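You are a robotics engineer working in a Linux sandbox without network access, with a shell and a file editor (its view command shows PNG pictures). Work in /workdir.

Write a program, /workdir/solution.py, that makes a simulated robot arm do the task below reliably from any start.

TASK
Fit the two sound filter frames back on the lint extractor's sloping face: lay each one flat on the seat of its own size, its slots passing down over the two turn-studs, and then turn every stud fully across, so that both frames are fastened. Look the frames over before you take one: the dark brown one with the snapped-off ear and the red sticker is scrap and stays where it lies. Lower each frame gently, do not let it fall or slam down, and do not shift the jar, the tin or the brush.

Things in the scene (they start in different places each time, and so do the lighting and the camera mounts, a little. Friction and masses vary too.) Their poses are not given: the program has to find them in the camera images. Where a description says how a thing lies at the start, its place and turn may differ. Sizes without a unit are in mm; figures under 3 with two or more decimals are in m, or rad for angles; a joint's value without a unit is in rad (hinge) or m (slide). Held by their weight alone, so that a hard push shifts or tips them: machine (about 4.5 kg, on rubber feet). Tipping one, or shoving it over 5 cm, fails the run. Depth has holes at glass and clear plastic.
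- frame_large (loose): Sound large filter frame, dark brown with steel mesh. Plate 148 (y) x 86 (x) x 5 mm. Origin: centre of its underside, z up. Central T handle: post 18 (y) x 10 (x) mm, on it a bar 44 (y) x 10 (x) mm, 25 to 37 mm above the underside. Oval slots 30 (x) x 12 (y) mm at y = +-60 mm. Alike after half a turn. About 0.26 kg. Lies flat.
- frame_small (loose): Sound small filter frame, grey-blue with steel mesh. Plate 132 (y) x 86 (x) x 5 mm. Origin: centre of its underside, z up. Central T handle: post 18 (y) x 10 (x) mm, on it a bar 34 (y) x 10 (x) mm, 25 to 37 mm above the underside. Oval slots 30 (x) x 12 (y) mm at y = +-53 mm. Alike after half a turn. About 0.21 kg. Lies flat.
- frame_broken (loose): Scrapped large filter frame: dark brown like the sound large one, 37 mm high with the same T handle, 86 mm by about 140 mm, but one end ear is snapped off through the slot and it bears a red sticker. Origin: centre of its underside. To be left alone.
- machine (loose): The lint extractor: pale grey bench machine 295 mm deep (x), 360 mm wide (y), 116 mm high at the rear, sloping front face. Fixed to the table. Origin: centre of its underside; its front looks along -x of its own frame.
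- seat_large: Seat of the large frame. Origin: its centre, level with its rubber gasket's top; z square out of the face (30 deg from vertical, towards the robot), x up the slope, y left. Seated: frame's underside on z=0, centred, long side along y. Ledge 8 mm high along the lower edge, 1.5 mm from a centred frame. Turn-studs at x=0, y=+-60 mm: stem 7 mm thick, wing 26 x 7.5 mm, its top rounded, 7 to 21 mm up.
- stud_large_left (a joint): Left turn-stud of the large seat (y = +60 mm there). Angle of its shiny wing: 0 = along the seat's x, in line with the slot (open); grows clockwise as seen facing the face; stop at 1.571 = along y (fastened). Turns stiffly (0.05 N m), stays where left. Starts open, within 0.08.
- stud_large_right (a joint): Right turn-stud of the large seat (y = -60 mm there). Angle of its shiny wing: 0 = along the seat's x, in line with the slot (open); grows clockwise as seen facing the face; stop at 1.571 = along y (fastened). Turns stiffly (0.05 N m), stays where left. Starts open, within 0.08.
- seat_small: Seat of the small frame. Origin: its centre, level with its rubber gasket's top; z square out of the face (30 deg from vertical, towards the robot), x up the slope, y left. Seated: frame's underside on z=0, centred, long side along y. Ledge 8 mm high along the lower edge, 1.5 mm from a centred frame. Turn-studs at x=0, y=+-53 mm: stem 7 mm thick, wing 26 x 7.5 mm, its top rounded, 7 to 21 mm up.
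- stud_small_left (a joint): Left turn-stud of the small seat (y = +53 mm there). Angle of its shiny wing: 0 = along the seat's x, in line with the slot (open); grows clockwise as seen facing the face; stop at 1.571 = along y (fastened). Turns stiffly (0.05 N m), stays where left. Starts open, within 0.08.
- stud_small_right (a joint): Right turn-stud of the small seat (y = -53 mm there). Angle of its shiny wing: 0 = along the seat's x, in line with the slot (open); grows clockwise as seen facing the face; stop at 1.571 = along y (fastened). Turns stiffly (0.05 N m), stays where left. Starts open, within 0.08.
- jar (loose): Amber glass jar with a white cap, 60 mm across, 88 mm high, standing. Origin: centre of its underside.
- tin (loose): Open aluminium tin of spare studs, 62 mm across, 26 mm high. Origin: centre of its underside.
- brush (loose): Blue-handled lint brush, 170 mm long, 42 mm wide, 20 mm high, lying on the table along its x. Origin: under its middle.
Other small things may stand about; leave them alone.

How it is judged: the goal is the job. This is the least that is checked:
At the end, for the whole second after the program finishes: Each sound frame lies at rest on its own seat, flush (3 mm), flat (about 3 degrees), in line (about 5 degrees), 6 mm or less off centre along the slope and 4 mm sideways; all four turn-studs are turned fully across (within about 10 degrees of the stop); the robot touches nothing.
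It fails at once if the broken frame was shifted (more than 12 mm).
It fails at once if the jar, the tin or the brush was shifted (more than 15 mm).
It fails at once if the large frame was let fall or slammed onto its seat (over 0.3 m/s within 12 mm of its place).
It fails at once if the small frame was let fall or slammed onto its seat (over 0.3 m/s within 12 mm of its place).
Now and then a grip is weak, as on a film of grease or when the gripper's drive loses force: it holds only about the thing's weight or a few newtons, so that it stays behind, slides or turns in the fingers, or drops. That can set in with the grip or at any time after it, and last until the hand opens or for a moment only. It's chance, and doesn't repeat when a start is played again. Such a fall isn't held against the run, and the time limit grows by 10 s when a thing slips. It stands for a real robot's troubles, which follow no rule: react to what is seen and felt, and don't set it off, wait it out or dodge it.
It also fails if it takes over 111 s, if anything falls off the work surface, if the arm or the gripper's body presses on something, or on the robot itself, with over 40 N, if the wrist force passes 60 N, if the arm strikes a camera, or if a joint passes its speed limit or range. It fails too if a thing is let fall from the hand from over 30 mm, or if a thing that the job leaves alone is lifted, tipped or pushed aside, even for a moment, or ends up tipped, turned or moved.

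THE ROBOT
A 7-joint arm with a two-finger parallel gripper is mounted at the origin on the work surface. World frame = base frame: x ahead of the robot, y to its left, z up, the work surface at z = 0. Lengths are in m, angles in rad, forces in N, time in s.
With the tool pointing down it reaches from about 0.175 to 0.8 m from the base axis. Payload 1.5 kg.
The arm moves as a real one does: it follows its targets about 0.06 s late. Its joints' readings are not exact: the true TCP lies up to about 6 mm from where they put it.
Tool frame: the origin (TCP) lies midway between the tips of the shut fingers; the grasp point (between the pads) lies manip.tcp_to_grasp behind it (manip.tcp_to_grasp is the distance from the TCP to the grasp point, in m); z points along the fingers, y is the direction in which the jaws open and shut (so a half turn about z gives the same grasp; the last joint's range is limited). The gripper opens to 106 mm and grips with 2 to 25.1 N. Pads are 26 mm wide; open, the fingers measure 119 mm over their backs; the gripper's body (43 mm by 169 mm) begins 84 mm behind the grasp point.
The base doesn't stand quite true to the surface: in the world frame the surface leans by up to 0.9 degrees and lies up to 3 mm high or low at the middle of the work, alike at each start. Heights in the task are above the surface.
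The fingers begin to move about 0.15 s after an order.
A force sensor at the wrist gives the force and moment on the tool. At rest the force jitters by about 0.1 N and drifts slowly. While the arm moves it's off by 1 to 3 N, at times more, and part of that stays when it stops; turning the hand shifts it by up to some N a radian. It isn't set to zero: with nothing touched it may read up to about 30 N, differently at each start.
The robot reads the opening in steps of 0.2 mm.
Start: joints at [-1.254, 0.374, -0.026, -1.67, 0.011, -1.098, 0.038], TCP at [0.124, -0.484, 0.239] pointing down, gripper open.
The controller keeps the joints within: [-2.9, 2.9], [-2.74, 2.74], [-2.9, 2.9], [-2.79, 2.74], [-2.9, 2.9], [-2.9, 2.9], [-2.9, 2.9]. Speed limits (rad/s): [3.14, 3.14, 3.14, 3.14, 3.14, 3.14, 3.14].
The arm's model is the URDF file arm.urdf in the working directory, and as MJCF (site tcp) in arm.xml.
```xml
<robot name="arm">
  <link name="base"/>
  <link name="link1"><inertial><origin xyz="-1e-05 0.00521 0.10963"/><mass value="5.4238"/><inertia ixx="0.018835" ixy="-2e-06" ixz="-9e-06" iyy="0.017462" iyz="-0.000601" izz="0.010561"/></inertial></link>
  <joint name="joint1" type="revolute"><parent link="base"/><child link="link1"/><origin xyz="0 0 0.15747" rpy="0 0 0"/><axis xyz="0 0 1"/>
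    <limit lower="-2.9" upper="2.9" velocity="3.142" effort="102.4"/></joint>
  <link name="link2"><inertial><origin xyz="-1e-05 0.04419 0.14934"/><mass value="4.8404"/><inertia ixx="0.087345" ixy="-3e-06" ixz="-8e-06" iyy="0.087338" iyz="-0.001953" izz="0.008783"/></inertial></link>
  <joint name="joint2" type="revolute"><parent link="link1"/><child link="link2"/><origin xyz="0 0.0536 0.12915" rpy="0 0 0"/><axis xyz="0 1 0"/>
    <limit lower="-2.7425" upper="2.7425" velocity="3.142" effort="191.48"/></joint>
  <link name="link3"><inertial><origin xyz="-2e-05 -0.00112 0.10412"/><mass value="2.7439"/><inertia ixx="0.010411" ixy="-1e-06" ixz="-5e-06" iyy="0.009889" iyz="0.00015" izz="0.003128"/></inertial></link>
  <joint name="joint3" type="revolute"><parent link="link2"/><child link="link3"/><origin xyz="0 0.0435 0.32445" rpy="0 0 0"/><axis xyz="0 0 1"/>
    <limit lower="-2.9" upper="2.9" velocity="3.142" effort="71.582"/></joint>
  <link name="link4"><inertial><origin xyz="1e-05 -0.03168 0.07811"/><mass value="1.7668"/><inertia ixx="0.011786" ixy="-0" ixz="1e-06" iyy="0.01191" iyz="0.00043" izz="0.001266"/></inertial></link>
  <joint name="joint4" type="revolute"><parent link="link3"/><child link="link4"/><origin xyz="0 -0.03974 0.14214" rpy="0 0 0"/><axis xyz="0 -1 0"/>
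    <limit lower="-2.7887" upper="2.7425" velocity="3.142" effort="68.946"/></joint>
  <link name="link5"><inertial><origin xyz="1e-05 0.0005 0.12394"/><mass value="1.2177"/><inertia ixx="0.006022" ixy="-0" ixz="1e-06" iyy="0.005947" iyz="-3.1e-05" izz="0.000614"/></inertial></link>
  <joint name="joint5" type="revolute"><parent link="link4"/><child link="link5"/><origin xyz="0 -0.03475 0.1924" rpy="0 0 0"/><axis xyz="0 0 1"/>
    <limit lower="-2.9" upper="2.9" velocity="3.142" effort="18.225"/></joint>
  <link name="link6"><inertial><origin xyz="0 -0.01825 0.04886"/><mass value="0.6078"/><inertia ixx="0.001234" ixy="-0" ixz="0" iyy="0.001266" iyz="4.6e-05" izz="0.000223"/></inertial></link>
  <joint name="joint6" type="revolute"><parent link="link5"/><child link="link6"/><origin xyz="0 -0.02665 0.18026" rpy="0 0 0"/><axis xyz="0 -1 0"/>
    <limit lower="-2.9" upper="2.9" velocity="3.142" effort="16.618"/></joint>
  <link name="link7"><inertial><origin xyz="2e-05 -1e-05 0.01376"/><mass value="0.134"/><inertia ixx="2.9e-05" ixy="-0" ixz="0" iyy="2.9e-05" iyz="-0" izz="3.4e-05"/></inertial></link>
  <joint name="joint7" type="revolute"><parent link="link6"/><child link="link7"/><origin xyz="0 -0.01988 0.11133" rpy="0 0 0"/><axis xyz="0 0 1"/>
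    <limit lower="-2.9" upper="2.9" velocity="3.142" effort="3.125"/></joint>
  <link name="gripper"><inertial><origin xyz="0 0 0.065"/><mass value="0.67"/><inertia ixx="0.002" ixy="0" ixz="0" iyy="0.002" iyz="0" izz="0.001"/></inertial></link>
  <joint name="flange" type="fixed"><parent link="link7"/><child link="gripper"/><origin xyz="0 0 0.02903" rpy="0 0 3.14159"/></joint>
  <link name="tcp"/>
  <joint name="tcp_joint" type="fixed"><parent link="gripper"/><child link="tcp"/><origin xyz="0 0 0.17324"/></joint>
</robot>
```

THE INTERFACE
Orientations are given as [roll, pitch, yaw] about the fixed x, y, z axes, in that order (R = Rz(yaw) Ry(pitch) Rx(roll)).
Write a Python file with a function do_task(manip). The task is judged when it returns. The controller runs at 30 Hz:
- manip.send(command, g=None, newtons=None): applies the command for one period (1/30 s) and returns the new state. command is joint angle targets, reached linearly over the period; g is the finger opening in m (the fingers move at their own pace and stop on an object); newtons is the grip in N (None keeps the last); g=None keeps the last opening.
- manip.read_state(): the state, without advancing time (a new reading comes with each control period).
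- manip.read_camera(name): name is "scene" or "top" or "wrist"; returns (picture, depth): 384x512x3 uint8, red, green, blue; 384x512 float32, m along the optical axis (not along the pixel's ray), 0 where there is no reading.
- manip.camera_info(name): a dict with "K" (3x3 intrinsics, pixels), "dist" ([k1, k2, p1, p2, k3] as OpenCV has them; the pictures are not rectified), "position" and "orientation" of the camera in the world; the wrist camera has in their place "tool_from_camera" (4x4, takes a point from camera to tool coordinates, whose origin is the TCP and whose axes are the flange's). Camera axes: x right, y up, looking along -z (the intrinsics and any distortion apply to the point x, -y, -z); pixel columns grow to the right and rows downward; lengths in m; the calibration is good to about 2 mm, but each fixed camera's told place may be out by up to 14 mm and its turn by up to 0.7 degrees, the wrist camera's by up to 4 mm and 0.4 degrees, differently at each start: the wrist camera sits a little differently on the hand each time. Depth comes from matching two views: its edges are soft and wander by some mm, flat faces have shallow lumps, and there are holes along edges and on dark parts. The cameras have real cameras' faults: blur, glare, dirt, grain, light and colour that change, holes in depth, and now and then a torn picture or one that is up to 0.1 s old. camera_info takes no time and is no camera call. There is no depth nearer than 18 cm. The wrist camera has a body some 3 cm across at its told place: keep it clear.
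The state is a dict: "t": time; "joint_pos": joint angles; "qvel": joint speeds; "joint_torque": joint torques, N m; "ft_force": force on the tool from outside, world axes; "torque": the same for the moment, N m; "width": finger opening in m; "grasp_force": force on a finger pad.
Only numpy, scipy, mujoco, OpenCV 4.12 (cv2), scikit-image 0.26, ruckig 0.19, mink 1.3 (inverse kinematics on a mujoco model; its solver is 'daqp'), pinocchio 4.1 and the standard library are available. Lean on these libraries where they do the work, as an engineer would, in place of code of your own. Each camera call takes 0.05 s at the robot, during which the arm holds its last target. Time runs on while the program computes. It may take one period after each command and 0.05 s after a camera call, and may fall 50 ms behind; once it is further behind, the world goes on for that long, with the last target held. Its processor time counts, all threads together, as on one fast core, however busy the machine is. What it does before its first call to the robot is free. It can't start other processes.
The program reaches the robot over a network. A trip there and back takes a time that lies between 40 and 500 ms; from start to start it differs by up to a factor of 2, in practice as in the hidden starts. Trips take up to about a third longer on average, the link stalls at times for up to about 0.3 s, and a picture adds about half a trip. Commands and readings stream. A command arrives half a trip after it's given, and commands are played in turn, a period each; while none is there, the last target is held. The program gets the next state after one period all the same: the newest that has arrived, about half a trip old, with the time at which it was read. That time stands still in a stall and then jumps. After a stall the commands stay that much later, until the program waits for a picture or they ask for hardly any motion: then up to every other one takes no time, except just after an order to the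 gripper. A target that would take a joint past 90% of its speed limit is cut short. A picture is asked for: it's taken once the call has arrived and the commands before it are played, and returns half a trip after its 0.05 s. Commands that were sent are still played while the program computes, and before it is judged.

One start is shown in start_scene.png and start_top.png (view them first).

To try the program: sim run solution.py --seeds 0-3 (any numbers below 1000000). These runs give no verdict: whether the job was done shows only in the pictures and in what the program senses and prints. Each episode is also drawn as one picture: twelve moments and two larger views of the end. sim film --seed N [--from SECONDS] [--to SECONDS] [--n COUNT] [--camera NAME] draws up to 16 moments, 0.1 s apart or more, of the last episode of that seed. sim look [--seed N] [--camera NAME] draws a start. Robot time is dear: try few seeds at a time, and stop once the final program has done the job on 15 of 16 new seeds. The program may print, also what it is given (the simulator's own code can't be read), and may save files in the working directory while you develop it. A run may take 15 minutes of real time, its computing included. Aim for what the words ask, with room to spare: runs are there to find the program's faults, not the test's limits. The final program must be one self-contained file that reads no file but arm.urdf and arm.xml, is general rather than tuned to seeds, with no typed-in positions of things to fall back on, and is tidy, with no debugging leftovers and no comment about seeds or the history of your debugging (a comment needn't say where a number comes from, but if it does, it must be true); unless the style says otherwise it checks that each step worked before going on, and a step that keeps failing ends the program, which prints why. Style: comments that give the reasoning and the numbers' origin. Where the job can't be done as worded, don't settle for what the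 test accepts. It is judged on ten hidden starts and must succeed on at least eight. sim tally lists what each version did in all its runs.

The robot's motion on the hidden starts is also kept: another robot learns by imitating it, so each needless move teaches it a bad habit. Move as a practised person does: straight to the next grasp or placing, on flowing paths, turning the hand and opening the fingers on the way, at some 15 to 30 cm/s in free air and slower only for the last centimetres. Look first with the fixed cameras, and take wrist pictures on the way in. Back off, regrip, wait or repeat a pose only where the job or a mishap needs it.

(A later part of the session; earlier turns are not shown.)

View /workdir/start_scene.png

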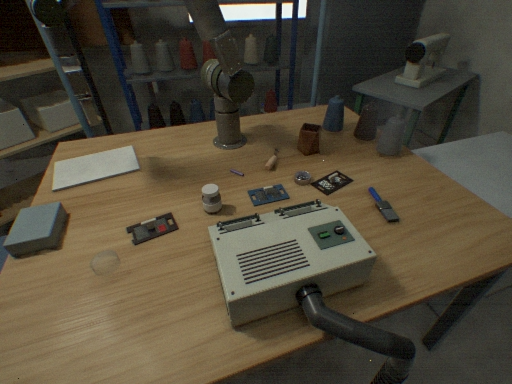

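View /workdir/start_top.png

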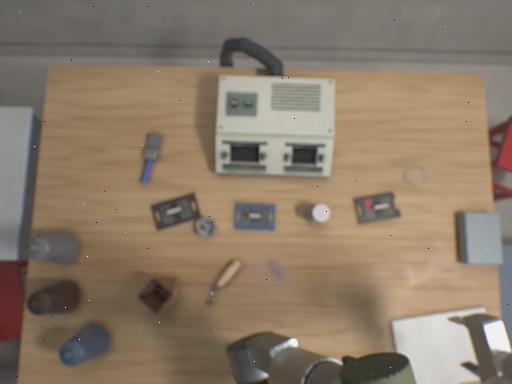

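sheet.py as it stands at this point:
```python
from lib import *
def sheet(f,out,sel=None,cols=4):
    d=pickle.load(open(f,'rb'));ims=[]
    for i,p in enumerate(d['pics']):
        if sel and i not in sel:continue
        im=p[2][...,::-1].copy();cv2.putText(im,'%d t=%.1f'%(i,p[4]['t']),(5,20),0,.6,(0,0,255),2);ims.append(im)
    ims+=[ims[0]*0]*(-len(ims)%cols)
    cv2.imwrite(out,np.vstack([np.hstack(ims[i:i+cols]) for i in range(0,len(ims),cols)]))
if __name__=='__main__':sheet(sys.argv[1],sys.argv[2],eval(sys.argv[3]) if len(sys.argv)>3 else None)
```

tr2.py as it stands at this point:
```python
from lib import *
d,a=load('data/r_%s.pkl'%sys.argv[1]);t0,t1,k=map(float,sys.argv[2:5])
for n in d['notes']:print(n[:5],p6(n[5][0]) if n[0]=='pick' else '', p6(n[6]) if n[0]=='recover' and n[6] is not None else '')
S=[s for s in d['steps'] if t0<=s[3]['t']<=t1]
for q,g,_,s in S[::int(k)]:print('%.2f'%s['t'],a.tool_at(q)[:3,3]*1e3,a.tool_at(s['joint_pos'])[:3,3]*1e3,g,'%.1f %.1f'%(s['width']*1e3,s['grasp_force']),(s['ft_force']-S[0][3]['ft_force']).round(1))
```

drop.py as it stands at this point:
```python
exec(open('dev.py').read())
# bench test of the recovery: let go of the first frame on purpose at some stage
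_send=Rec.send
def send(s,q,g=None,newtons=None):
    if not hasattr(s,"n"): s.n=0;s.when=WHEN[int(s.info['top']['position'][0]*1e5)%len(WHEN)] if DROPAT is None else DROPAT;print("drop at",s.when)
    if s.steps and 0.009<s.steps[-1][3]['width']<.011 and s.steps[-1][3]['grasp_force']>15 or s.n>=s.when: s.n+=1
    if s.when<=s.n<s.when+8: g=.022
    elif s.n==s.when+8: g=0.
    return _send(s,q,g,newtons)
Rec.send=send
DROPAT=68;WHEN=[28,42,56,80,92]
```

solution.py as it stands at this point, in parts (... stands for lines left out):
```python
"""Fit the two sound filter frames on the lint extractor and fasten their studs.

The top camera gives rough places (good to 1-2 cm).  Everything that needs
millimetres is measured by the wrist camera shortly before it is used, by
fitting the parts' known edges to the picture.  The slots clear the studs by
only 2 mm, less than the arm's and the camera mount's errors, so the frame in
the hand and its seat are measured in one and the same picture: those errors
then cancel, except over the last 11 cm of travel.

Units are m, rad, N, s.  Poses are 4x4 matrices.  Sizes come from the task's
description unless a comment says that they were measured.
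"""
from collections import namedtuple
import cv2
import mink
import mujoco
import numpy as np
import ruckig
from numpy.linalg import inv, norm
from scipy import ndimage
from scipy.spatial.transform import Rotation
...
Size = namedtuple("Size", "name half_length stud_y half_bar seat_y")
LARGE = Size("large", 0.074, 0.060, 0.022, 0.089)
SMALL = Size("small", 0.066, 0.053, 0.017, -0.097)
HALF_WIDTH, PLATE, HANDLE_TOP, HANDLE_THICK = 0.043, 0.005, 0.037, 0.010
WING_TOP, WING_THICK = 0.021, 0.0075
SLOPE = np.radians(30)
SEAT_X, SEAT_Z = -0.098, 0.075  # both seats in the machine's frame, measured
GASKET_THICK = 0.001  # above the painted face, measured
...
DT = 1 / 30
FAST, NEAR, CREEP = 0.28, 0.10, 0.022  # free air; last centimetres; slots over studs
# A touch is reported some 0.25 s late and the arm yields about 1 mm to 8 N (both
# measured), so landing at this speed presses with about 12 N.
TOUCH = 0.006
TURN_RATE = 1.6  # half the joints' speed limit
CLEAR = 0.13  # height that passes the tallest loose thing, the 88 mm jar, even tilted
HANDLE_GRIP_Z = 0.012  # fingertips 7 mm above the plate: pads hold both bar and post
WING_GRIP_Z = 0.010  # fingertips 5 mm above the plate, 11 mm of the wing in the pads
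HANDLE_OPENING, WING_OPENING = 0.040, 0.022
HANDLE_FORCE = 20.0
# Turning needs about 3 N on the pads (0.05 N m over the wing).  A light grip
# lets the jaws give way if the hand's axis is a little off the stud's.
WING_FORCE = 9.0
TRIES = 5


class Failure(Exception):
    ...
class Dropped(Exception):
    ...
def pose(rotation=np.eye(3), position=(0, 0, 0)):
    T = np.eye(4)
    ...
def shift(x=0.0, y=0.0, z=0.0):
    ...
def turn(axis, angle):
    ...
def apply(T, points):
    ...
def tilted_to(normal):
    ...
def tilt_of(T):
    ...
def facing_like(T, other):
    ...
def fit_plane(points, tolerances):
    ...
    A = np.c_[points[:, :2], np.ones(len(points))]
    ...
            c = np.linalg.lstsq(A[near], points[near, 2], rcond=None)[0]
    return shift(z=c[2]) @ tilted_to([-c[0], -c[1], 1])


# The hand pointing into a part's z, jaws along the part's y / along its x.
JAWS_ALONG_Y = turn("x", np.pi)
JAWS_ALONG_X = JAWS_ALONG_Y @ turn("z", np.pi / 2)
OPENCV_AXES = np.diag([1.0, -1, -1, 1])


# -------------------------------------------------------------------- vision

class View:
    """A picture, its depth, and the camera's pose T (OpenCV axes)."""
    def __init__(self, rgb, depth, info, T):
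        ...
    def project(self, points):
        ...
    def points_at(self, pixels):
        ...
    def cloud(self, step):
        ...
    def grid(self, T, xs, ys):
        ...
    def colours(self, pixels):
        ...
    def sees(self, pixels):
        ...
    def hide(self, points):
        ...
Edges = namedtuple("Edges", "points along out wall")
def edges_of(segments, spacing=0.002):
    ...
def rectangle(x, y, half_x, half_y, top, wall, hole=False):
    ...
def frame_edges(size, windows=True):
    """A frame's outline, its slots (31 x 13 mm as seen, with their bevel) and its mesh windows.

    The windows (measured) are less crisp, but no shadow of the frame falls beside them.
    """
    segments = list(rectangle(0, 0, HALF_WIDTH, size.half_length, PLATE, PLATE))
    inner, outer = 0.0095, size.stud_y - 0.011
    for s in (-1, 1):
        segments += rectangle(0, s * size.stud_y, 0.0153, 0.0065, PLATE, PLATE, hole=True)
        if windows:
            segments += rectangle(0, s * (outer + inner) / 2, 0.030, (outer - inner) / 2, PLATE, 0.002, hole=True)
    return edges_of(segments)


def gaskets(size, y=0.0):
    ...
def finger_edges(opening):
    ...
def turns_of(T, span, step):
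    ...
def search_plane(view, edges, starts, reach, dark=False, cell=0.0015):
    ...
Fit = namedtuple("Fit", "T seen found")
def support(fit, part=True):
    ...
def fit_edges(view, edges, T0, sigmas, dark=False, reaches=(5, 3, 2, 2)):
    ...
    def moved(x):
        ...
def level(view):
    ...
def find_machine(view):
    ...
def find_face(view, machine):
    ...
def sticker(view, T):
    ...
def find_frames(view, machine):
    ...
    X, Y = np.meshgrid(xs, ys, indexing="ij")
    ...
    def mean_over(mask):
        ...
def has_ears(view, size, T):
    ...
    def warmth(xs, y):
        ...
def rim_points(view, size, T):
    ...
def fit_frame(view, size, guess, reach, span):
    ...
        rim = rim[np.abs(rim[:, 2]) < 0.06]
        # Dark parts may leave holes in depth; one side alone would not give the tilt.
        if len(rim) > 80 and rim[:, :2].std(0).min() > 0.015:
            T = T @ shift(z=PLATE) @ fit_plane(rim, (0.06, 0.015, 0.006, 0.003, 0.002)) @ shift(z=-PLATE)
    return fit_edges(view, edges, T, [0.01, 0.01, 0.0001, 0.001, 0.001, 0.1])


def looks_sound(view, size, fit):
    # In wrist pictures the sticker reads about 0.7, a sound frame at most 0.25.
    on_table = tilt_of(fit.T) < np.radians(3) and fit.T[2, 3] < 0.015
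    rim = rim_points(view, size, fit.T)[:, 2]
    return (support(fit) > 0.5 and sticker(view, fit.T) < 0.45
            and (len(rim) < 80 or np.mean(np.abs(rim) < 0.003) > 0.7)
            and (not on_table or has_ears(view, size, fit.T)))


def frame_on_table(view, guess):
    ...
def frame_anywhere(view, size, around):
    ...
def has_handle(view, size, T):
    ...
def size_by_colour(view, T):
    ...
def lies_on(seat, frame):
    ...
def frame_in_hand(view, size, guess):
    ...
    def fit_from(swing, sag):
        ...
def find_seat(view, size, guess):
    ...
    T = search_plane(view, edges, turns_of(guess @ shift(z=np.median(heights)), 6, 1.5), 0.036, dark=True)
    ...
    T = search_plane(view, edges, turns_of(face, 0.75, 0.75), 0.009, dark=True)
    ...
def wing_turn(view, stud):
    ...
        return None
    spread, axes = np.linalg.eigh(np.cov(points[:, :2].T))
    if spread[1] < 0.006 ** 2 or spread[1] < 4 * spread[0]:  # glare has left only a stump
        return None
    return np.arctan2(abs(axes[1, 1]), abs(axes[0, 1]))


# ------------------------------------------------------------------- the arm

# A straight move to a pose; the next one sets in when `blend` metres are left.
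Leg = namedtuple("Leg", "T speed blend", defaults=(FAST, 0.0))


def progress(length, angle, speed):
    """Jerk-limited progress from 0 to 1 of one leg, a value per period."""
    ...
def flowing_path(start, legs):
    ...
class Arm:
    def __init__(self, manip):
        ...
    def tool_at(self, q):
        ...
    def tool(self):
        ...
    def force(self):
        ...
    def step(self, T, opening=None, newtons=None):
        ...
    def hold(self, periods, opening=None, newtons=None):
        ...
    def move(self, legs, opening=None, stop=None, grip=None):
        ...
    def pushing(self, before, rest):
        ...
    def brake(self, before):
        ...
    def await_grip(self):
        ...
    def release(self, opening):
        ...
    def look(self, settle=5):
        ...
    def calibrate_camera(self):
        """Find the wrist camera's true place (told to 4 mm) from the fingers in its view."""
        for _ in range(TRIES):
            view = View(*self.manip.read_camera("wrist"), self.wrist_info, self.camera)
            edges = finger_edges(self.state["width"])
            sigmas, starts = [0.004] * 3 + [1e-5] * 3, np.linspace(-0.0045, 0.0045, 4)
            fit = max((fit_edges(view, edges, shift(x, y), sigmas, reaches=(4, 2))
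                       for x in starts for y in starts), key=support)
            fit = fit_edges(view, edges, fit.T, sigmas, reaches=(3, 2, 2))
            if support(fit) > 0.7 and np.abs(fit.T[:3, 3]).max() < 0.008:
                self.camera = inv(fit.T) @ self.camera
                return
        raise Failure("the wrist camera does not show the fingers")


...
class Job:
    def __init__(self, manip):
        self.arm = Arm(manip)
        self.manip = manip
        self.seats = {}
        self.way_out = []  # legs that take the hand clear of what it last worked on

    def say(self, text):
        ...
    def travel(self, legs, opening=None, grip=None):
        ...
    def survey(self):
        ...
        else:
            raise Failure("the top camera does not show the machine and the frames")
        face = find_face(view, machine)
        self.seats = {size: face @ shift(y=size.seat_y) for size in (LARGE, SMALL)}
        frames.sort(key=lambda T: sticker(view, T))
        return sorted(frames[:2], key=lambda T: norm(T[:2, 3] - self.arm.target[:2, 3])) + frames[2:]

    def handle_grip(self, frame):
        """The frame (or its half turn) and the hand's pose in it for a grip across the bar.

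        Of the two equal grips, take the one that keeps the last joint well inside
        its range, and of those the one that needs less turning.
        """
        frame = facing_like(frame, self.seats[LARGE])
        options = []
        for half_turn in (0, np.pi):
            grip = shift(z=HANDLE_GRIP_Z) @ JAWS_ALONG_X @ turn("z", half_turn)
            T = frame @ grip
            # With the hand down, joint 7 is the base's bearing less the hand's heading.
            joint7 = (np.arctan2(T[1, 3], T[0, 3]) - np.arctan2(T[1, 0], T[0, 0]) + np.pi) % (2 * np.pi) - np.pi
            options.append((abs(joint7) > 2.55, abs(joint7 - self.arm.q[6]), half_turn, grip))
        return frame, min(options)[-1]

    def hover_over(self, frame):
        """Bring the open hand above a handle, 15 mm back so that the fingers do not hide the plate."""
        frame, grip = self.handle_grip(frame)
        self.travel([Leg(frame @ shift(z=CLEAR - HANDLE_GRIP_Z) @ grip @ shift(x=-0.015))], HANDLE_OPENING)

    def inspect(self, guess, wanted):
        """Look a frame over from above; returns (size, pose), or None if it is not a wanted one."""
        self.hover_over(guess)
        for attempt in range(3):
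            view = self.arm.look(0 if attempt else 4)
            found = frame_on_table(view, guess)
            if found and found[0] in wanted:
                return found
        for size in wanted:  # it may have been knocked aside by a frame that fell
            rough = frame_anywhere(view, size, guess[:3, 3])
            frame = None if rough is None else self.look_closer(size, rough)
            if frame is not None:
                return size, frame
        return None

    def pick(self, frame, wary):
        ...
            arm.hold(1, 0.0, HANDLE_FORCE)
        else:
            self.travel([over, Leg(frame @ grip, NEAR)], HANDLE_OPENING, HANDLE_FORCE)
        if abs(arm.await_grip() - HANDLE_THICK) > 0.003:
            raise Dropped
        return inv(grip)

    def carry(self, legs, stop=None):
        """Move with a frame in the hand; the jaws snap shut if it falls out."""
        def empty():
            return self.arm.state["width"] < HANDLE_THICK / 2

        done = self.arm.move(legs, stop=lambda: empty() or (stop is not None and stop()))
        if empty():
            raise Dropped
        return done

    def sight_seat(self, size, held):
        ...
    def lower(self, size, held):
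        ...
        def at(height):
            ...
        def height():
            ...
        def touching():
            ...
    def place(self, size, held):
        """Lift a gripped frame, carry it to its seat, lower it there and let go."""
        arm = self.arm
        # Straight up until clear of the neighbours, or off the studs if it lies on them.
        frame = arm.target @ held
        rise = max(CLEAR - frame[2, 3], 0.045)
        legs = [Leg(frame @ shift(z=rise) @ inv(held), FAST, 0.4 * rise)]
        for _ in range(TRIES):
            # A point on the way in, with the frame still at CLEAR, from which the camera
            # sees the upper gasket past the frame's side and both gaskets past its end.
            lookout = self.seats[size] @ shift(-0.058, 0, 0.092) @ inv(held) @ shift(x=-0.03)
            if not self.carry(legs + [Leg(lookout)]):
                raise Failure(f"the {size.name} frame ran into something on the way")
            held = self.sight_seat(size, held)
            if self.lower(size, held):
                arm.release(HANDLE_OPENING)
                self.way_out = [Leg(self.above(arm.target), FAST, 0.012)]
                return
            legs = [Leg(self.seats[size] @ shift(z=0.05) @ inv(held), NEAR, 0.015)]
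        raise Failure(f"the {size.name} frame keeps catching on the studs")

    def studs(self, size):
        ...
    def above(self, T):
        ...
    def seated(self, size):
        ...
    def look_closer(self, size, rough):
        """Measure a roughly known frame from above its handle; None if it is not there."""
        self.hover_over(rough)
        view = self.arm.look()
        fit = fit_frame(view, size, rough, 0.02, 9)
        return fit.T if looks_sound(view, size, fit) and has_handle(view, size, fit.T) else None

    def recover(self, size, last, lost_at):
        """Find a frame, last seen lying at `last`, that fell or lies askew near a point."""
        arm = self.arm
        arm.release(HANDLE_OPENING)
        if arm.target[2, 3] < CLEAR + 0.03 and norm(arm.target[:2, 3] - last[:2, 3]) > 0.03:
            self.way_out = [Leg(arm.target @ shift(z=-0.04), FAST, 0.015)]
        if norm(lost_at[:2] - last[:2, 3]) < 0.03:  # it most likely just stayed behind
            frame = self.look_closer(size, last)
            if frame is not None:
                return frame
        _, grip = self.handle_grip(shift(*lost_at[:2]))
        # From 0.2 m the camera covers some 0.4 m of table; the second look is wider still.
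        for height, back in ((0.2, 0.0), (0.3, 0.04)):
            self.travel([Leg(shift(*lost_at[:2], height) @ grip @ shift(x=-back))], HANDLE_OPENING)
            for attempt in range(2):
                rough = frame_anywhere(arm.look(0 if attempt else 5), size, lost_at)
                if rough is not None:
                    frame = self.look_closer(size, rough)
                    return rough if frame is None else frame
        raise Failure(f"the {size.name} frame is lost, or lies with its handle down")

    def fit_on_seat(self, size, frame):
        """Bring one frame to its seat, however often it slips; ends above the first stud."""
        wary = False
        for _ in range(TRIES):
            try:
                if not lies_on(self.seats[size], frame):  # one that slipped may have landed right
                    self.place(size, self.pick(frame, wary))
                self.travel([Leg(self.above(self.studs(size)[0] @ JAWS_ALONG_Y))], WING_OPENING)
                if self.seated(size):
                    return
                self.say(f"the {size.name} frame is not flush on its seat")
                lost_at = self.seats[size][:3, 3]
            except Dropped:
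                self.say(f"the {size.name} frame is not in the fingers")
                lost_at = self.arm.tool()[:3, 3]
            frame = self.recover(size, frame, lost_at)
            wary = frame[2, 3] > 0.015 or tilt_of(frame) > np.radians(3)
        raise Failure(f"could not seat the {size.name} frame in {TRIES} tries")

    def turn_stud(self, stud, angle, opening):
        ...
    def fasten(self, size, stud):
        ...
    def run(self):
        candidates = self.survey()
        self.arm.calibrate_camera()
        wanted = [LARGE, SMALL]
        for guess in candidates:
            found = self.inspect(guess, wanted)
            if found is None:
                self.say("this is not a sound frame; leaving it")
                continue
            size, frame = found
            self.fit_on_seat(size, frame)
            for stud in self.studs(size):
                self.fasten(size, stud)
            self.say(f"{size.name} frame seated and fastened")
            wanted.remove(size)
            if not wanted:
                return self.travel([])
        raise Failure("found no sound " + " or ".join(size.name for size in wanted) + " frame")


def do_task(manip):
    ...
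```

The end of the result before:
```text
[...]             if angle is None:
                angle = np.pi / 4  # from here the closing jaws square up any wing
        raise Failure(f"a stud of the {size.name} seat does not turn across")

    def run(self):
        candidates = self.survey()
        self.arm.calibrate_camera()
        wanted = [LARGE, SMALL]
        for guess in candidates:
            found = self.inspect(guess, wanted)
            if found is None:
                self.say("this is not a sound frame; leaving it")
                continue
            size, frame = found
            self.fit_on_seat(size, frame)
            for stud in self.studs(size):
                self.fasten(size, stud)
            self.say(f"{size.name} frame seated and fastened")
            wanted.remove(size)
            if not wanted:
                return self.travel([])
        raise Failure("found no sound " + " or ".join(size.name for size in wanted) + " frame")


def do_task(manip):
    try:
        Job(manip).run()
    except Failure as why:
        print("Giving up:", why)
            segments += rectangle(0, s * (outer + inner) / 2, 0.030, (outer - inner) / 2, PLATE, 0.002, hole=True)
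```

```bash
cd /workdir; python sheet.py data/r_35265.pkl o.png; python tr2.py 35265 11.3 14 2; python tr2.py 34283 5 6.3 2;python tr2.py 35751 32.7 34 2 | tail -20
```

View /workdir/o.png

```bash
cd /workdir; cp $(ls -t pics/film_*_20.png | head -1) o2.png
```

View /workdir/o2.png

```text
('inspect', 0, 53, 2, 3)  
('pick', 53, 104, 3, 3) [ 402.79 -351.11    5.09   -0.36   -0.09  -12.34] 
('sight_seat', 164, 173, 3, 4)  
('lower', 173, 192, 4, 4)  
('recover', 192, 272, 4, 6)  [513.93 -87.42  21.21   0.16  25.41   1.01]
('pick', 272, 304, 6, 6) [513.93 -87.42  21.21   0.16  25.41   1.01] 
11.31 [535.72 -93.17 211.12] [535.31 -93.42 212.  ] 0.04 40.1 0.0 [0. 0. 0.]
11.38 [537.2  -92.24 207.95] [535.29 -93.44 211.99] 0.04 40.1 0.0 [0.1 0.1 0. ]
11.44 [540.26 -90.3  201.38] [535.31 -93.43 212.01] 0.04 40.1 0.0 [ 0.1  0.  -0. ]
11.51 [544.86 -87.38 191.51] [535.18 -93.61 212.07] 0.04 40.1 0.0 [-0.1  0.1  0.1]
11.57 [550.42 -83.86 179.55] [535.78 -93.47 211.44] 0.04 40.1 0.0 [-0.5 -0.4  1.3]
11.64 [556.23 -80.17 167.08] [538.07 -92.54 207.85] 0.04 40.1 0.0 [-0.8 -0.2  1.4]
11.71 [561.56 -76.8  155.63] [542.14 -90.17 200.07] 0.04 40.1 0.0 [ 0.3 -0.2  0.2]
11.78 [565.69 -74.18 146.76] [547.88 -86.57 188.39] 0.04 40.1 0.0 [-0.9  1.5  0.9]
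11.84 [568.22 -72.58 141.34] [554.04 -82.18 174.26] 0.04 40.1 0.0 [ 0.2  2.4 -1.1]
11.91 [569.26 -71.92 139.09] [559.82 -77.78 159.75] 0.04 40.1 0.0 [ 0.7  2.2 -1.2]
11.97 [569.46 -71.79 138.68] [564.45 -73.94 146.66] 0.04 40.1 0.0 [ 0.4  0.  -0.4]
12.04 [569.46 -71.79 138.67] [567.3  -71.12 136.83] None 40.1 0.0 [ 1.   0.1 -0.5]
12.11 [569.46 -71.79 138.67] [568.73 -69.85 132.02] None 40.1 0.0 [ 0.9  0.6 -1.2]
12.18 [569.46 -71.79 138.67] [569.15 -70.02 132.23] None 40.1 0.0 [ 0.9  0.3 -1.3]
12.57 [569.33 -71.86 138.41] [569.82 -71.9  138.92] 0.04 40.1 0.0 [-0.2  0.1 -0.3]
12.64 [568.47 -72.31 136.58] [569.83 -71.57 138.88] 0.04 40.1 0.0 [-0.1  0.3 -0.3]
12.71 [566.19 -73.53 131.72] [569.79 -71.8  138.92] 0.04 40.1 0.0 [ 0.  -0.  -0.6]
12.78 [562.3  -75.58 123.48] [569.77 -71.97 138.94] 0.04 40.1 0.0 [-0.1  0.  -0.3]
12.84 [557.35 -78.21 112.96] [569.68 -71.73 138.51] 0.04 40.1 0.0 [ 0.3  0.2 -0.1]
12.91 [552.07 -81.   101.74] [568.81 -71.94 135.54] 0.04 40.1 0.0 [ 0.3 -0.1  1. ]
12.97 [547.2  -83.58  91.39] [565.66 -73.39 129.09] 0.04 40.1 0.0 [0.8 0.2 1.5]
13.04 [543.35 -85.56  83.21] [561.04 -76.03 120.07] 0.04 40.1 0.0 [1.2 1.4 0.4]
13.11 [540.35 -86.69  76.85] [555.64 -79.04 109.07] 0.04 40.1 0.0 [-1.   0.9  0.1]
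13.18 [537.49 -87.11  70.82] [549.99 -81.82  97.72] 0.04 40.1 0.0 [-0.3  0.9 -1. ]
13.24 [534.63 -87.19  64.79] [545.12 -84.28  87.97] 0.04 40.1 0.0 [-0.   0.1  1. ]
13.31 [531.77 -87.22  58.77] [541.67 -86.12  80.65] 0.04 40.1 0.0 [-0.1  0.1 -0.7]
13.38 [528.96 -87.25  52.86] [539.36 -87.13  74.82] 0.04 40.1 0.0 [ 0.1 -0.1  0.1]
13.44 [526.73 -87.28  48.16] [537.2  -87.3   69.56] 0.04 40.1 8.8 [ 3.9  0.7 14.8]
13.51 [525.69 -87.29  45.98] [537.18 -87.38  69.13] 0.04 39.9 11.9 [ 3.6  3.5 25.2]
13.57 [525.82 -87.29  46.25] [537.08 -87.49  68.52] None 39.9 20.2 [ 5.5  6.8 42.1]
('inspect', 0, 55, 2, 3)  
('pick', 55, 106, 3, 3) [ 419.5  -351.37    3.59   -0.45    0.16  -10.72] 
('recover', 126, 157, 3, 4)  [ 417.07 -351.18    3.32   -0.5     0.15  -10.84]
('pick', 157, 209, 4, 4) [ 417.07 -351.18    3.32   -0.5     0.15  -10.84] 
('recover', 281, 364, 4, 6)  [484.64 -60.51  20.11  -0.8   27.36 -20.37]
('pick', 364, 440, 6, 6) [484.64 -60.51  20.11  -0.8   27.36 -20.37] 
('sight_seat', 493, 502, 6, 7)  
('lower', 502, 588, 7, 7)  
('seated', 653, 657, 7, 8)  
('turn_stud', 657, 745, 8, 8)  
('turn_stud', 745, 878, 8, 8)  
('inspect', 878, 945, 8, 9)  
('pick', 945, 997, 9, 9) [446.34 353.79  -4.32  -0.12   0.66  19.55] 
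('sight_seat', 1071, 1080, 9, 10)  
('lower', 1080, 1165, 10, 10)  
('seated', 1230, 1234, 10, 11)  
('turn_stud', 1234, 1322, 11, 11)  
('turn_stud', 1322, 1455, 11, 11)  
5.00 [ 419.55 -351.28   15.59] [ 419.26 -351.4    15.31] None 10.4 3.2 [0. 0. 0.]
5.07 [ 419.55 -351.28   15.59] [ 419.37 -351.37   15.31] None 9.9 20.0 [-1.4  0.8  0.4]
5.13 [ 419.55 -351.28   15.63] [ 419.37 -351.38   15.29] None 9.9 20.0 [-1.2  0.7 -0. ]
5.20 [ 419.56 -351.28   16.59] [ 419.37 -351.36   15.29] None 9.9 20.0 [-1.   0.4 -0.7]
5.27 [ 419.57 -351.25   20.21] [ 419.36 -351.38   15.3 ] None 9.9 19.1 [-1.   0.5 -1. ]
5.33 [ 419.6  -351.19   27.71] [ 419.35 -351.37   15.29] None 9.9 19.1 [-1.1  0.4 -1.6]
5.40 [ 419.65 -351.11   39.21] [ 419.38 -351.32   15.5 ] None 9.9 19.1 [-1.1  0.7 -1.8]
5.47 [ 419.71 -351.     54.5 ] [ 419.14 -350.79   17.36] None 9.9 19.1 [-0.9  0.9 -2.8]
5.53 [ 419.79 -350.87   72.2 ] [ 417.98 -349.81   22.66] None 9.9 19.1 [-1.   1.6 -2.4]
5.60 [ 419.86 -350.74   90.54] [ 417.5  -349.72   32.7 ] None 9.9 19.1 [-0.9  0.9 -2.3]
5.67 [ 419.94 -350.58  107.74] [ 417.74 -350.02   47.14] None 4.8 0.0 [-0.1  0.  -0.6]
5.73 [ 419.99 -350.46  118.17] [ 418.4  -350.73   65.02] None 1.1 0.0 [-0.3 -0.7 -0.2]
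5.80 [ 420.   -350.43  120.26] [ 418.52 -351.03   83.99] 0.04 0.5 0.0 [-1.6  0.4 -0.4]
5.87 [ 420.   -350.43  120.26] [ 418.86 -351.17  102.54] 0.04 0.5 0.0 [-1.7  1.6  0.5]
5.93 [ 420.   -350.43  120.26] [ 419.84 -351.82  117.99] 0.04 0.5 0.0 [-1.3  1.1  2.4]
6.00 [ 420.   -350.43  120.26] [ 420.76 -352.45  124.66] 0.04 0.5 0.0 [-0.9  1.   2.3]
6.07 [ 420.   -350.43  120.26] [ 419.54 -351.11  122.34] 0.04 0.5 0.0 [-1.4  1.1 -0.3]
6.13 [ 420.   -350.43  120.26] [ 419.13 -351.02  120.93] 0.04 4.0 0.0 [-1.3  0.7 -0. ]
6.20 [ 420.04 -350.21  120.46] [ 418.98 -350.98  120.65] 0.04 15.9 0.0 [-1.1  1.  -0. ]
6.27 [ 420.34 -348.69  121.82] [ 419.15 -350.73  120.17] 0.04 30.0 0.0 [-1.   0.9  0.1]
32.70 [397.54 377.86   7.06] [397.47 377.76   6.54] None 15.9 0.0 [0. 0. 0.]
32.77 [397.54 377.86   7.06] [397.67 377.91   6.72] None 9.9 20.0 [ 0.7  0.4 -1. ]
32.83 [397.54 377.86   7.1 ] [397.65 377.89   6.7 ] None 9.9 20.0 [ 0.5  0.4 -0.9]
32.90 [397.55 377.88   8.06] [397.61 377.88   6.69] None 9.9 20.0 [ 0.7  0.6 -1.1]
32.97 [397.6  377.92  11.68] [397.6  377.89   6.74] None 9.9 13.1 [ 0.7  0.7 -1.2]
33.03 [397.69 378.01  19.18] [397.61 377.89   6.86] None 9.9 12.7 [ 0.7  0.6 -1.5]
33.10 [397.84 378.15  30.68] [397.5  377.77   7.73] None 9.9 12.7 [ 1.   1.2 -1.6]
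33.17 [398.03 378.34  46.01] [396.64 376.83  11.08] None 9.9 12.7 [ 1.   0.3 -1.8]
33.23 [398.26 378.56  63.85] [395.86 376.15  18.63] None 9.9 12.6 [ 0.9  0.1 -2.4]
33.30 [398.49 378.79  82.49] [395.98 376.45  30.95] None 9.5 12.5 [-0.4 -0.1 -2.7]
33.37 [398.7  378.99  99.05] [396.75 377.03  47.21] None 2.4 0.0 [ 0.8  0.2 -0.4]
33.43 [398.82 379.1  108.25] [397.42 377.59  65.93] None 0.5 0.0 [ 1.8  0.4 -0.8]
33.50 [398.84 379.12 110.09] [397.85 378.14  85.19] 0.04 0.5 0.0 [ 1.1  0.1 -0.2]
33.57 [398.84 379.12 110.09] [398.99 379.11 102.67] 0.04 0.5 0.0 [ 0.6  0.4 -0.1]
33.63 [398.84 379.12 110.09] [399.9  380.17 112.56] 0.04 0.5 0.0 [0.7 0.3 2. ]
33.70 [398.84 379.12 110.09] [399.35 379.83 113.19] 0.04 0.5 0.0 [ 1.2 -0.4  1. ]
33.77 [398.84 379.12 110.09] [398.26 378.63 110.85] 0.04 0.7 0.0 [ 0.2 -0.  -0.7]
33.83 [398.84 379.15 110.12] [398.65 379.01 110.52] 0.04 9.5 0.0 [0.9 0.8 0.4]
33.90 [398.75 379.83 110.79] [398.14 378.74 109.96] 0.04 22.9 0.0 [0.3 0.3 0. ]
33.97 [398.44 382.27 113.19] [398.4  378.7  109.89] 0.04 35.1 0.0 [0.6 0.4 0.1]
```

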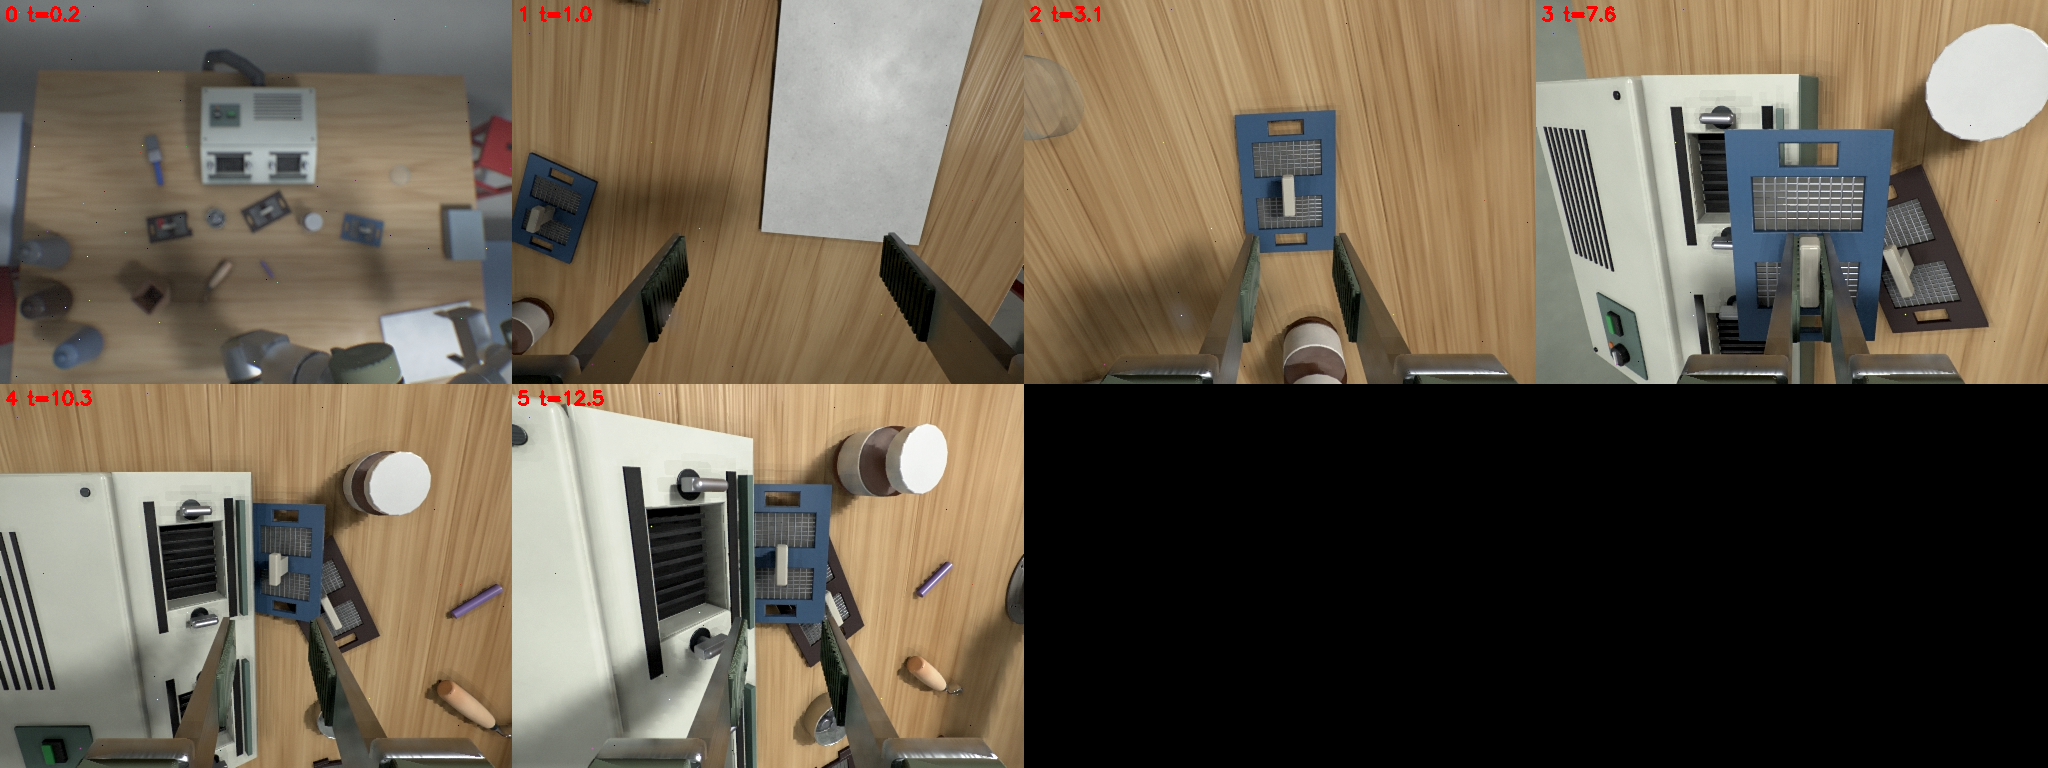

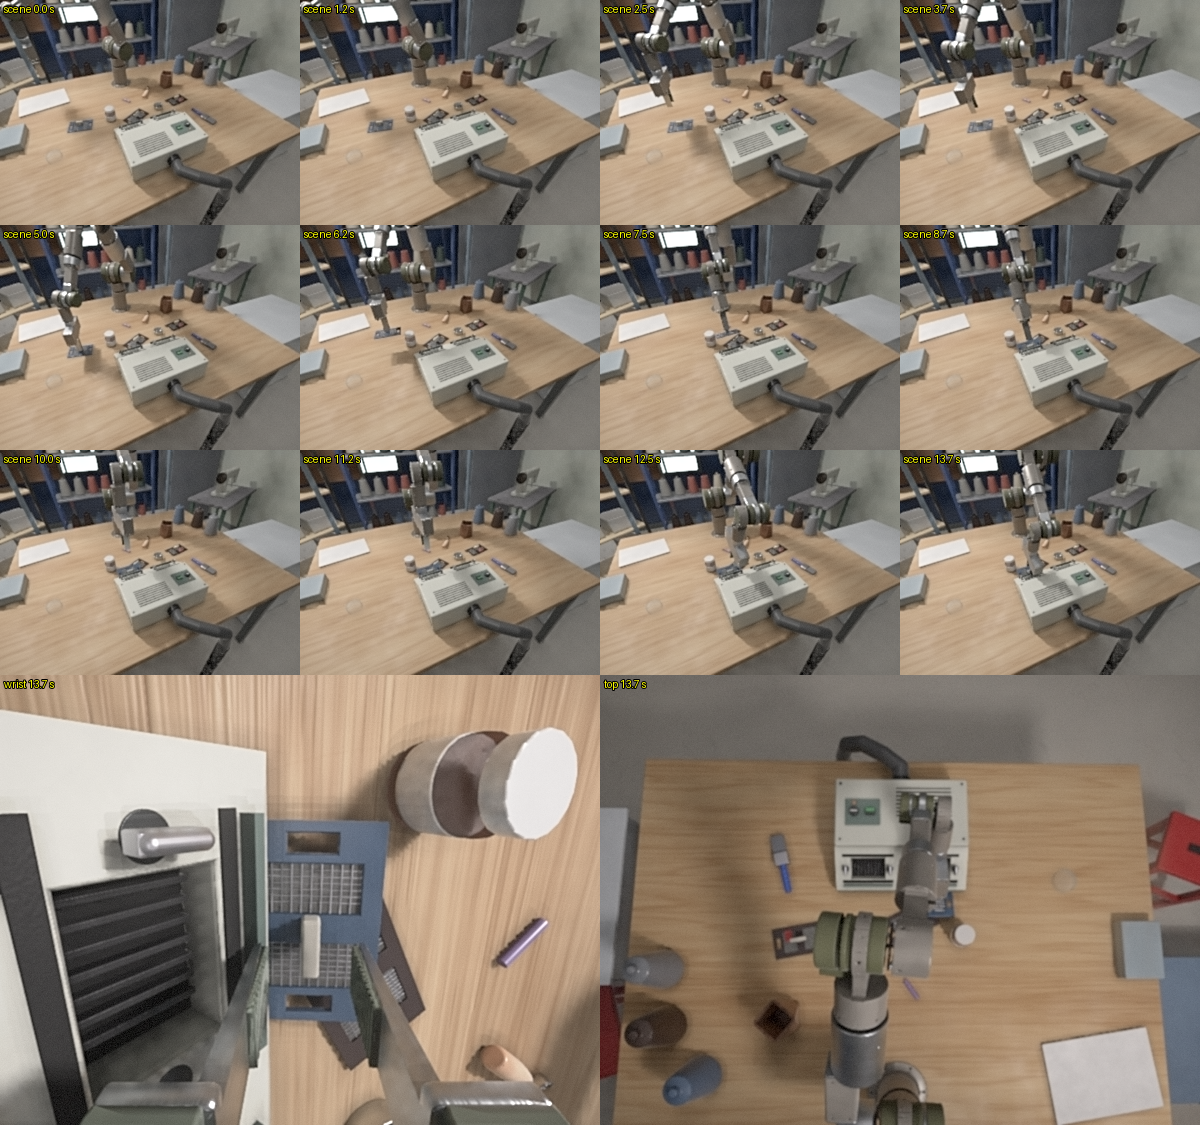

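```bash
cd /workdir; python - <<'E'
exec(open('ed.py').read())
between("    def handle_grip(","    def inspect(",'''    def pointing_down(self, frame):
        """Orientation of the upright hand with its jaws across a frame's handle.

        Of the two equal ones, take the one that keeps the last joint well inside
        its range, and of those the one that needs less turning.
        """
        def cost(heading):
            # With the hand down, joint 7 is the base's bearing less the hand's heading.
            joint7 = (np.arctan2(frame[1, 3], frame[0, 3]) - heading + np.pi) % (2 * np.pi) - np.pi
            return abs(joint7) > 2.55, abs(joint7 - self.arm.q[6])

        along = np.arctan2(frame[1, 1], frame[0, 1])
        return turn("z", min(along, along + np.pi, key=cost)) @ JAWS_ALONG_Y

    def hover_over(self, frame, height=0.0):
        """Bring the open hand above a handle, 15 mm back so that the fingers do not hide the plate."""
        x, y, z = frame[:3, 3]
        over = shift(x, y, max(CLEAR, z + 0.1, height)) @ self.pointing_down(frame) @ shift(x=-0.015)
        self.travel([Leg(over)], HANDLE_OPENING)

''')
between("    def pick(","    def carry(",'''    def pick(self, frame):
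        """Grip the handle; returns the frame's pose in the tool frame."""
        arm = self.arm
        grip = frame @ shift(z=HANDLE_GRIP_Z) @ JAWS_ALONG_X
        grip = facing_like(grip, arm.target)
        if lies_on_table(frame):
            self.travel([Leg(grip @ shift(z=-0.05), FAST, 0.02), Leg(grip, NEAR)], HANDLE_OPENING, HANDLE_FORCE)
        else:
            # It fell onto something: feel the way in, and grip wherever the hand touches.
            self.travel([Leg(free_grip(grip, self.clutter) @ shift(z=-0.04), NEAR)], NARROW_OPENING)
            rest = arm.force()
            if not arm.move([Leg(arm.target @ shift(z=0.04), CREEP)], stop=lambda: norm(arm.force() - rest) > 7):
                arm.step(arm.tool() @ shift(z=-0.002))
            arm.hold(1, 0.0, HANDLE_FORCE)
        if abs(arm.await_grip() - HANDLE_THICK) > 0.003:
            raise Dropped
        # The pads square the frame up; sight_seat measures what this guess leaves out.
        return inv(arm.target) @ facing_like(arm.target @ inv(shift(z=HANDLE_GRIP_Z) @ JAWS_ALONG_X),
                                             self.seats[LARGE])

''')
rep('''        grip = frame @ shift(z=HANDLE_GRIP_Z) @ JAWS_ALONG_X
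        grip = facing_like(grip, arm.target)
''','''        grip = facing_like(frame @ HANDLE_GRIP, arm.target)
''')
rep('''facing_like(arm.target @ inv(shift(z=HANDLE_GRIP_Z) @ JAWS_ALONG_X),
                                             self.seats[LARGE])''','''facing_like(arm.target @ inv(HANDLE_GRIP), self.seats[LARGE])''')
rep('''OPENCV_AXES = ''','''HANDLE_GRIP = shift(z=HANDLE_GRIP_Z) @ JAWS_ALONG_X
OPENCV_AXES = ''')
rep("HANDLE_OPENING, WING_OPENING = 0.040, 0.022","HANDLE_OPENING, WING_OPENING = 0.040, 0.022\nNARROW_OPENING = 0.028  # for a handle in a tight spot; passes it even 24 degrees askew")
rep('''    on_table = tilt_of(fit.T) < np.radians(3) and fit.T[2, 3] < 0.015
''','')
rep("(not on_table or","(not lies_on_table(fit.T) or")
rep('''def looks_sound''','''def lies_on_table(frame):
    """Flat and low, allowing for the table's lean and the arm's errors."""
    return tilt_of(frame) < np.radians(3) and frame[2, 3] < 0.015


def looks_sound''')
rep('''# ------------------------------------------------------------------- the arm
''','''def free_grip(grip, clutter):
    """The grip on a fallen frame, leant about the handle if the hand would hit the clutter."""
    # The frame itself is no obstacle.
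    clutter = clutter[np.any(np.abs(apply(inv(grip), clutter)) > [0.078, 0.047, 0.029], axis=1)]

    def hits(T):
        # Fingers, body and camera, a few mm oversize and swept back along the approach.
        x, y, z = apply(inv(T), clutter).T
        fingers = (np.abs(x) < 0.017) & (np.abs(y) < NARROW_OPENING / 2 + 0.011 - 0.05 * z) & (z < 0.002)
        body = (np.abs(x) < 0.028) & (np.abs(y) < 0.09) & (z < -0.09)
        camera = (x > 0) & (x < 0.105) & (np.abs(y) < 0.025) & (z < -0.125)
        return max(np.sum(fingers | body | camera), 3)  # a few stray points do not count

    # Leaning dips one fingertip, so the leant grips are shallower.
    return min((grip @ shift(z=-0.012) @ turn("x", lean) @ shift(z=0.012 - 0.015 * abs(lean))
                for lean in np.radians([0, 12, -12, 24, -24])), key=hits)


# ------------------------------------------------------------------- the arm
''')
between("        # Straight up until clear of the neigh","        for _ in range(TRIES):",'''        frame, seat = arm.target @ held, self.seats[size]
        if norm(frame[:3, 3] - seat[:3, 3]) < 0.05:  # it may hang on the studs: draw it off along them
            lift = 0.045 * seat[:3, 2]
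        else:  # straight up until its lowest corner clears the neighbours
            lift = [0, 0, max(CLEAR + size.half_length * np.sin(tilt_of(frame)) - frame[2, 3], 0.045)]
        legs = [Leg(shift(*lift) @ arm.target, FAST, 0.35 * norm(lift))]
''')
rep('''        fit = fit_frame(view, size, rough, 0.02, 9)
''','''        self.clutter = np.r_[self.clutter, view.cloud(2)]
        fit = fit_frame(view, size, rough, 0.02, 9)
''')
between("        if arm.target[2, 3] < CLEAR + 0.03","                if rough is not None:",'''        self.clutter = np.zeros((0, 3))
        stayed = norm(lost_at[:2] - last[:2, 3]) < 0.03 and lies_on_table(last)
        if not stayed or arm.target[2, 3] < 0.06:
            self.way_out = [Leg(arm.target @ shift(z=-0.04), FAST, 0.015)]
        frame = self.look_closer(size, last) if stayed else None
        if frame is not None:
            return frame
        # From 0.2 m the camera covers some 0.4 m of table; the second look is wider still.
        for height in (0.2, 0.3):
            self.hover_over(pose(self.seats[size][:3, :3], lost_at * [1, 1, 0]), height)
            for attempt in range(2):
                view = arm.look(0 if attempt else 5)
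                rough = frame_anywhere(view, size, lost_at)
''')
rep('''                if rough is not None:
                    frame = self.look''','''                if rough is not None:
                    self.clutter = view.cloud(2)
                    frame = self.look''')
rep("        wary = False\n","");rep("self.pick(frame, wary)","self.pick(frame)")
rep("            wary = frame[2, 3] > 0.015 or tilt_of(frame) > np.radians(3)\n","")
rep('''last worked on
''','''last worked on
        self.clutter = np.zeros((0, 3))  # points seen around a fallen frame
''')
rep('''                return self.travel([])
''','''                self.travel([])  # just the way out
                return
''')
rep('''            segments += rectangle(0, s * (outer + inner) / 2, 0.030, (outer - inner) / 2, PLATE, 0.002, hole=True)''','''            segments += rectangle(0, s * (outer + inner) / 2, 0.030, (outer - inner) / 2,
                                  PLATE, 0.002, hole=True)''')
rep("so the frame in\n","so the frame in\n")
rep('"""Bring one frame to its seat, however often it slips; ends','"""Bring one frame to its seat, fetching it again if it slips; ends')
done()
E
cat > stud.py <<'E'
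exec(open('dev.py').read())
# bench test: the jaws give way halfway through the first stud's turn
_send=Rec.send
def send(s,q,g=None,newtons=None):
    if not hasattr(s,'n'): s.n=0
    if s.steps and 0.006<s.steps[-1][3]['width']<.009 and s.steps[-1][3]['grasp_force']>5 or s.n>=12: s.n+=1
    if 12<=s.n<38 and g is None: g=.021
    return _send(s,q,g,newtons)
Rec.send=send
E
sim run drop.py --seeds 20-22| grep -v picture; sim run stud.py --seeds 23
```

```text
seed 20: ran (18.01 s, 1.76 s of it while the program computed)
  peaks (forces smoothed over 0.04 s; joint_speed as a share of its limit): {'wrist_N': 20.12, 'joint_speed': 0.71}
  printed:
    drop at 68
      8.3 s  the small frame is not in the fingers
    Giving up: the small frame ran into something on the way
    log data/r_35265.pkl
seed 21: ran (50.32 s, 2.08 s of it while the program computed)
  peaks (forces smoothed over 0.04 s; joint_speed as a share of its limit): {'wrist_N': 13.06, 'joint_speed': 0.65}
  printed:
    drop at 68
      8.1 s  the large frame is not in the fingers
     19.3 s  large frame stopped -0.5 mm above its seat
     25.0 s  stud turned, jaws at 7.7 mm
     29.5 s  stud turned, jaws at 7.7 mm
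     29.5 s  large frame seated and fastened
     37.9 s  small frame stopped -0.3 mm above its seat
     43.7 s  stud turned, jaws at 7.7 mm
     48.2 s  stud turned, jaws at 7.7 mm
     48.2 s  small frame seated and fastened
    log data/r_35156.pkl
seed 22: ran (12.39 s, 0.71 s of it while the program computed)
  peaks (forces smoothed over 0.04 s; joint_speed as a share of its limit): {'wrist_N': 23.92, 'joint_speed': 0.65}
  printed:
    drop at 68
      8.9 s  the large frame is not in the fingers
    Giving up: the gripper does not open
    log data/r_31900.pkl
3 run
seed 23: ran (20.03 s, 0.69 s of it while the program computed)
  peaks (forces smoothed over 0.04 s; joint_speed as a share of its limit): {'wrist_N': 11.83, 'joint_speed': 0.54}
  printed:
     11.3 s  large frame stopped -1.0 mm above its seat
    Giving up: the gripper does not open
    log data/r_34166.pkl
seed 23 drawn, picture: /workdir/pics/film_36_23.png
1 run
```

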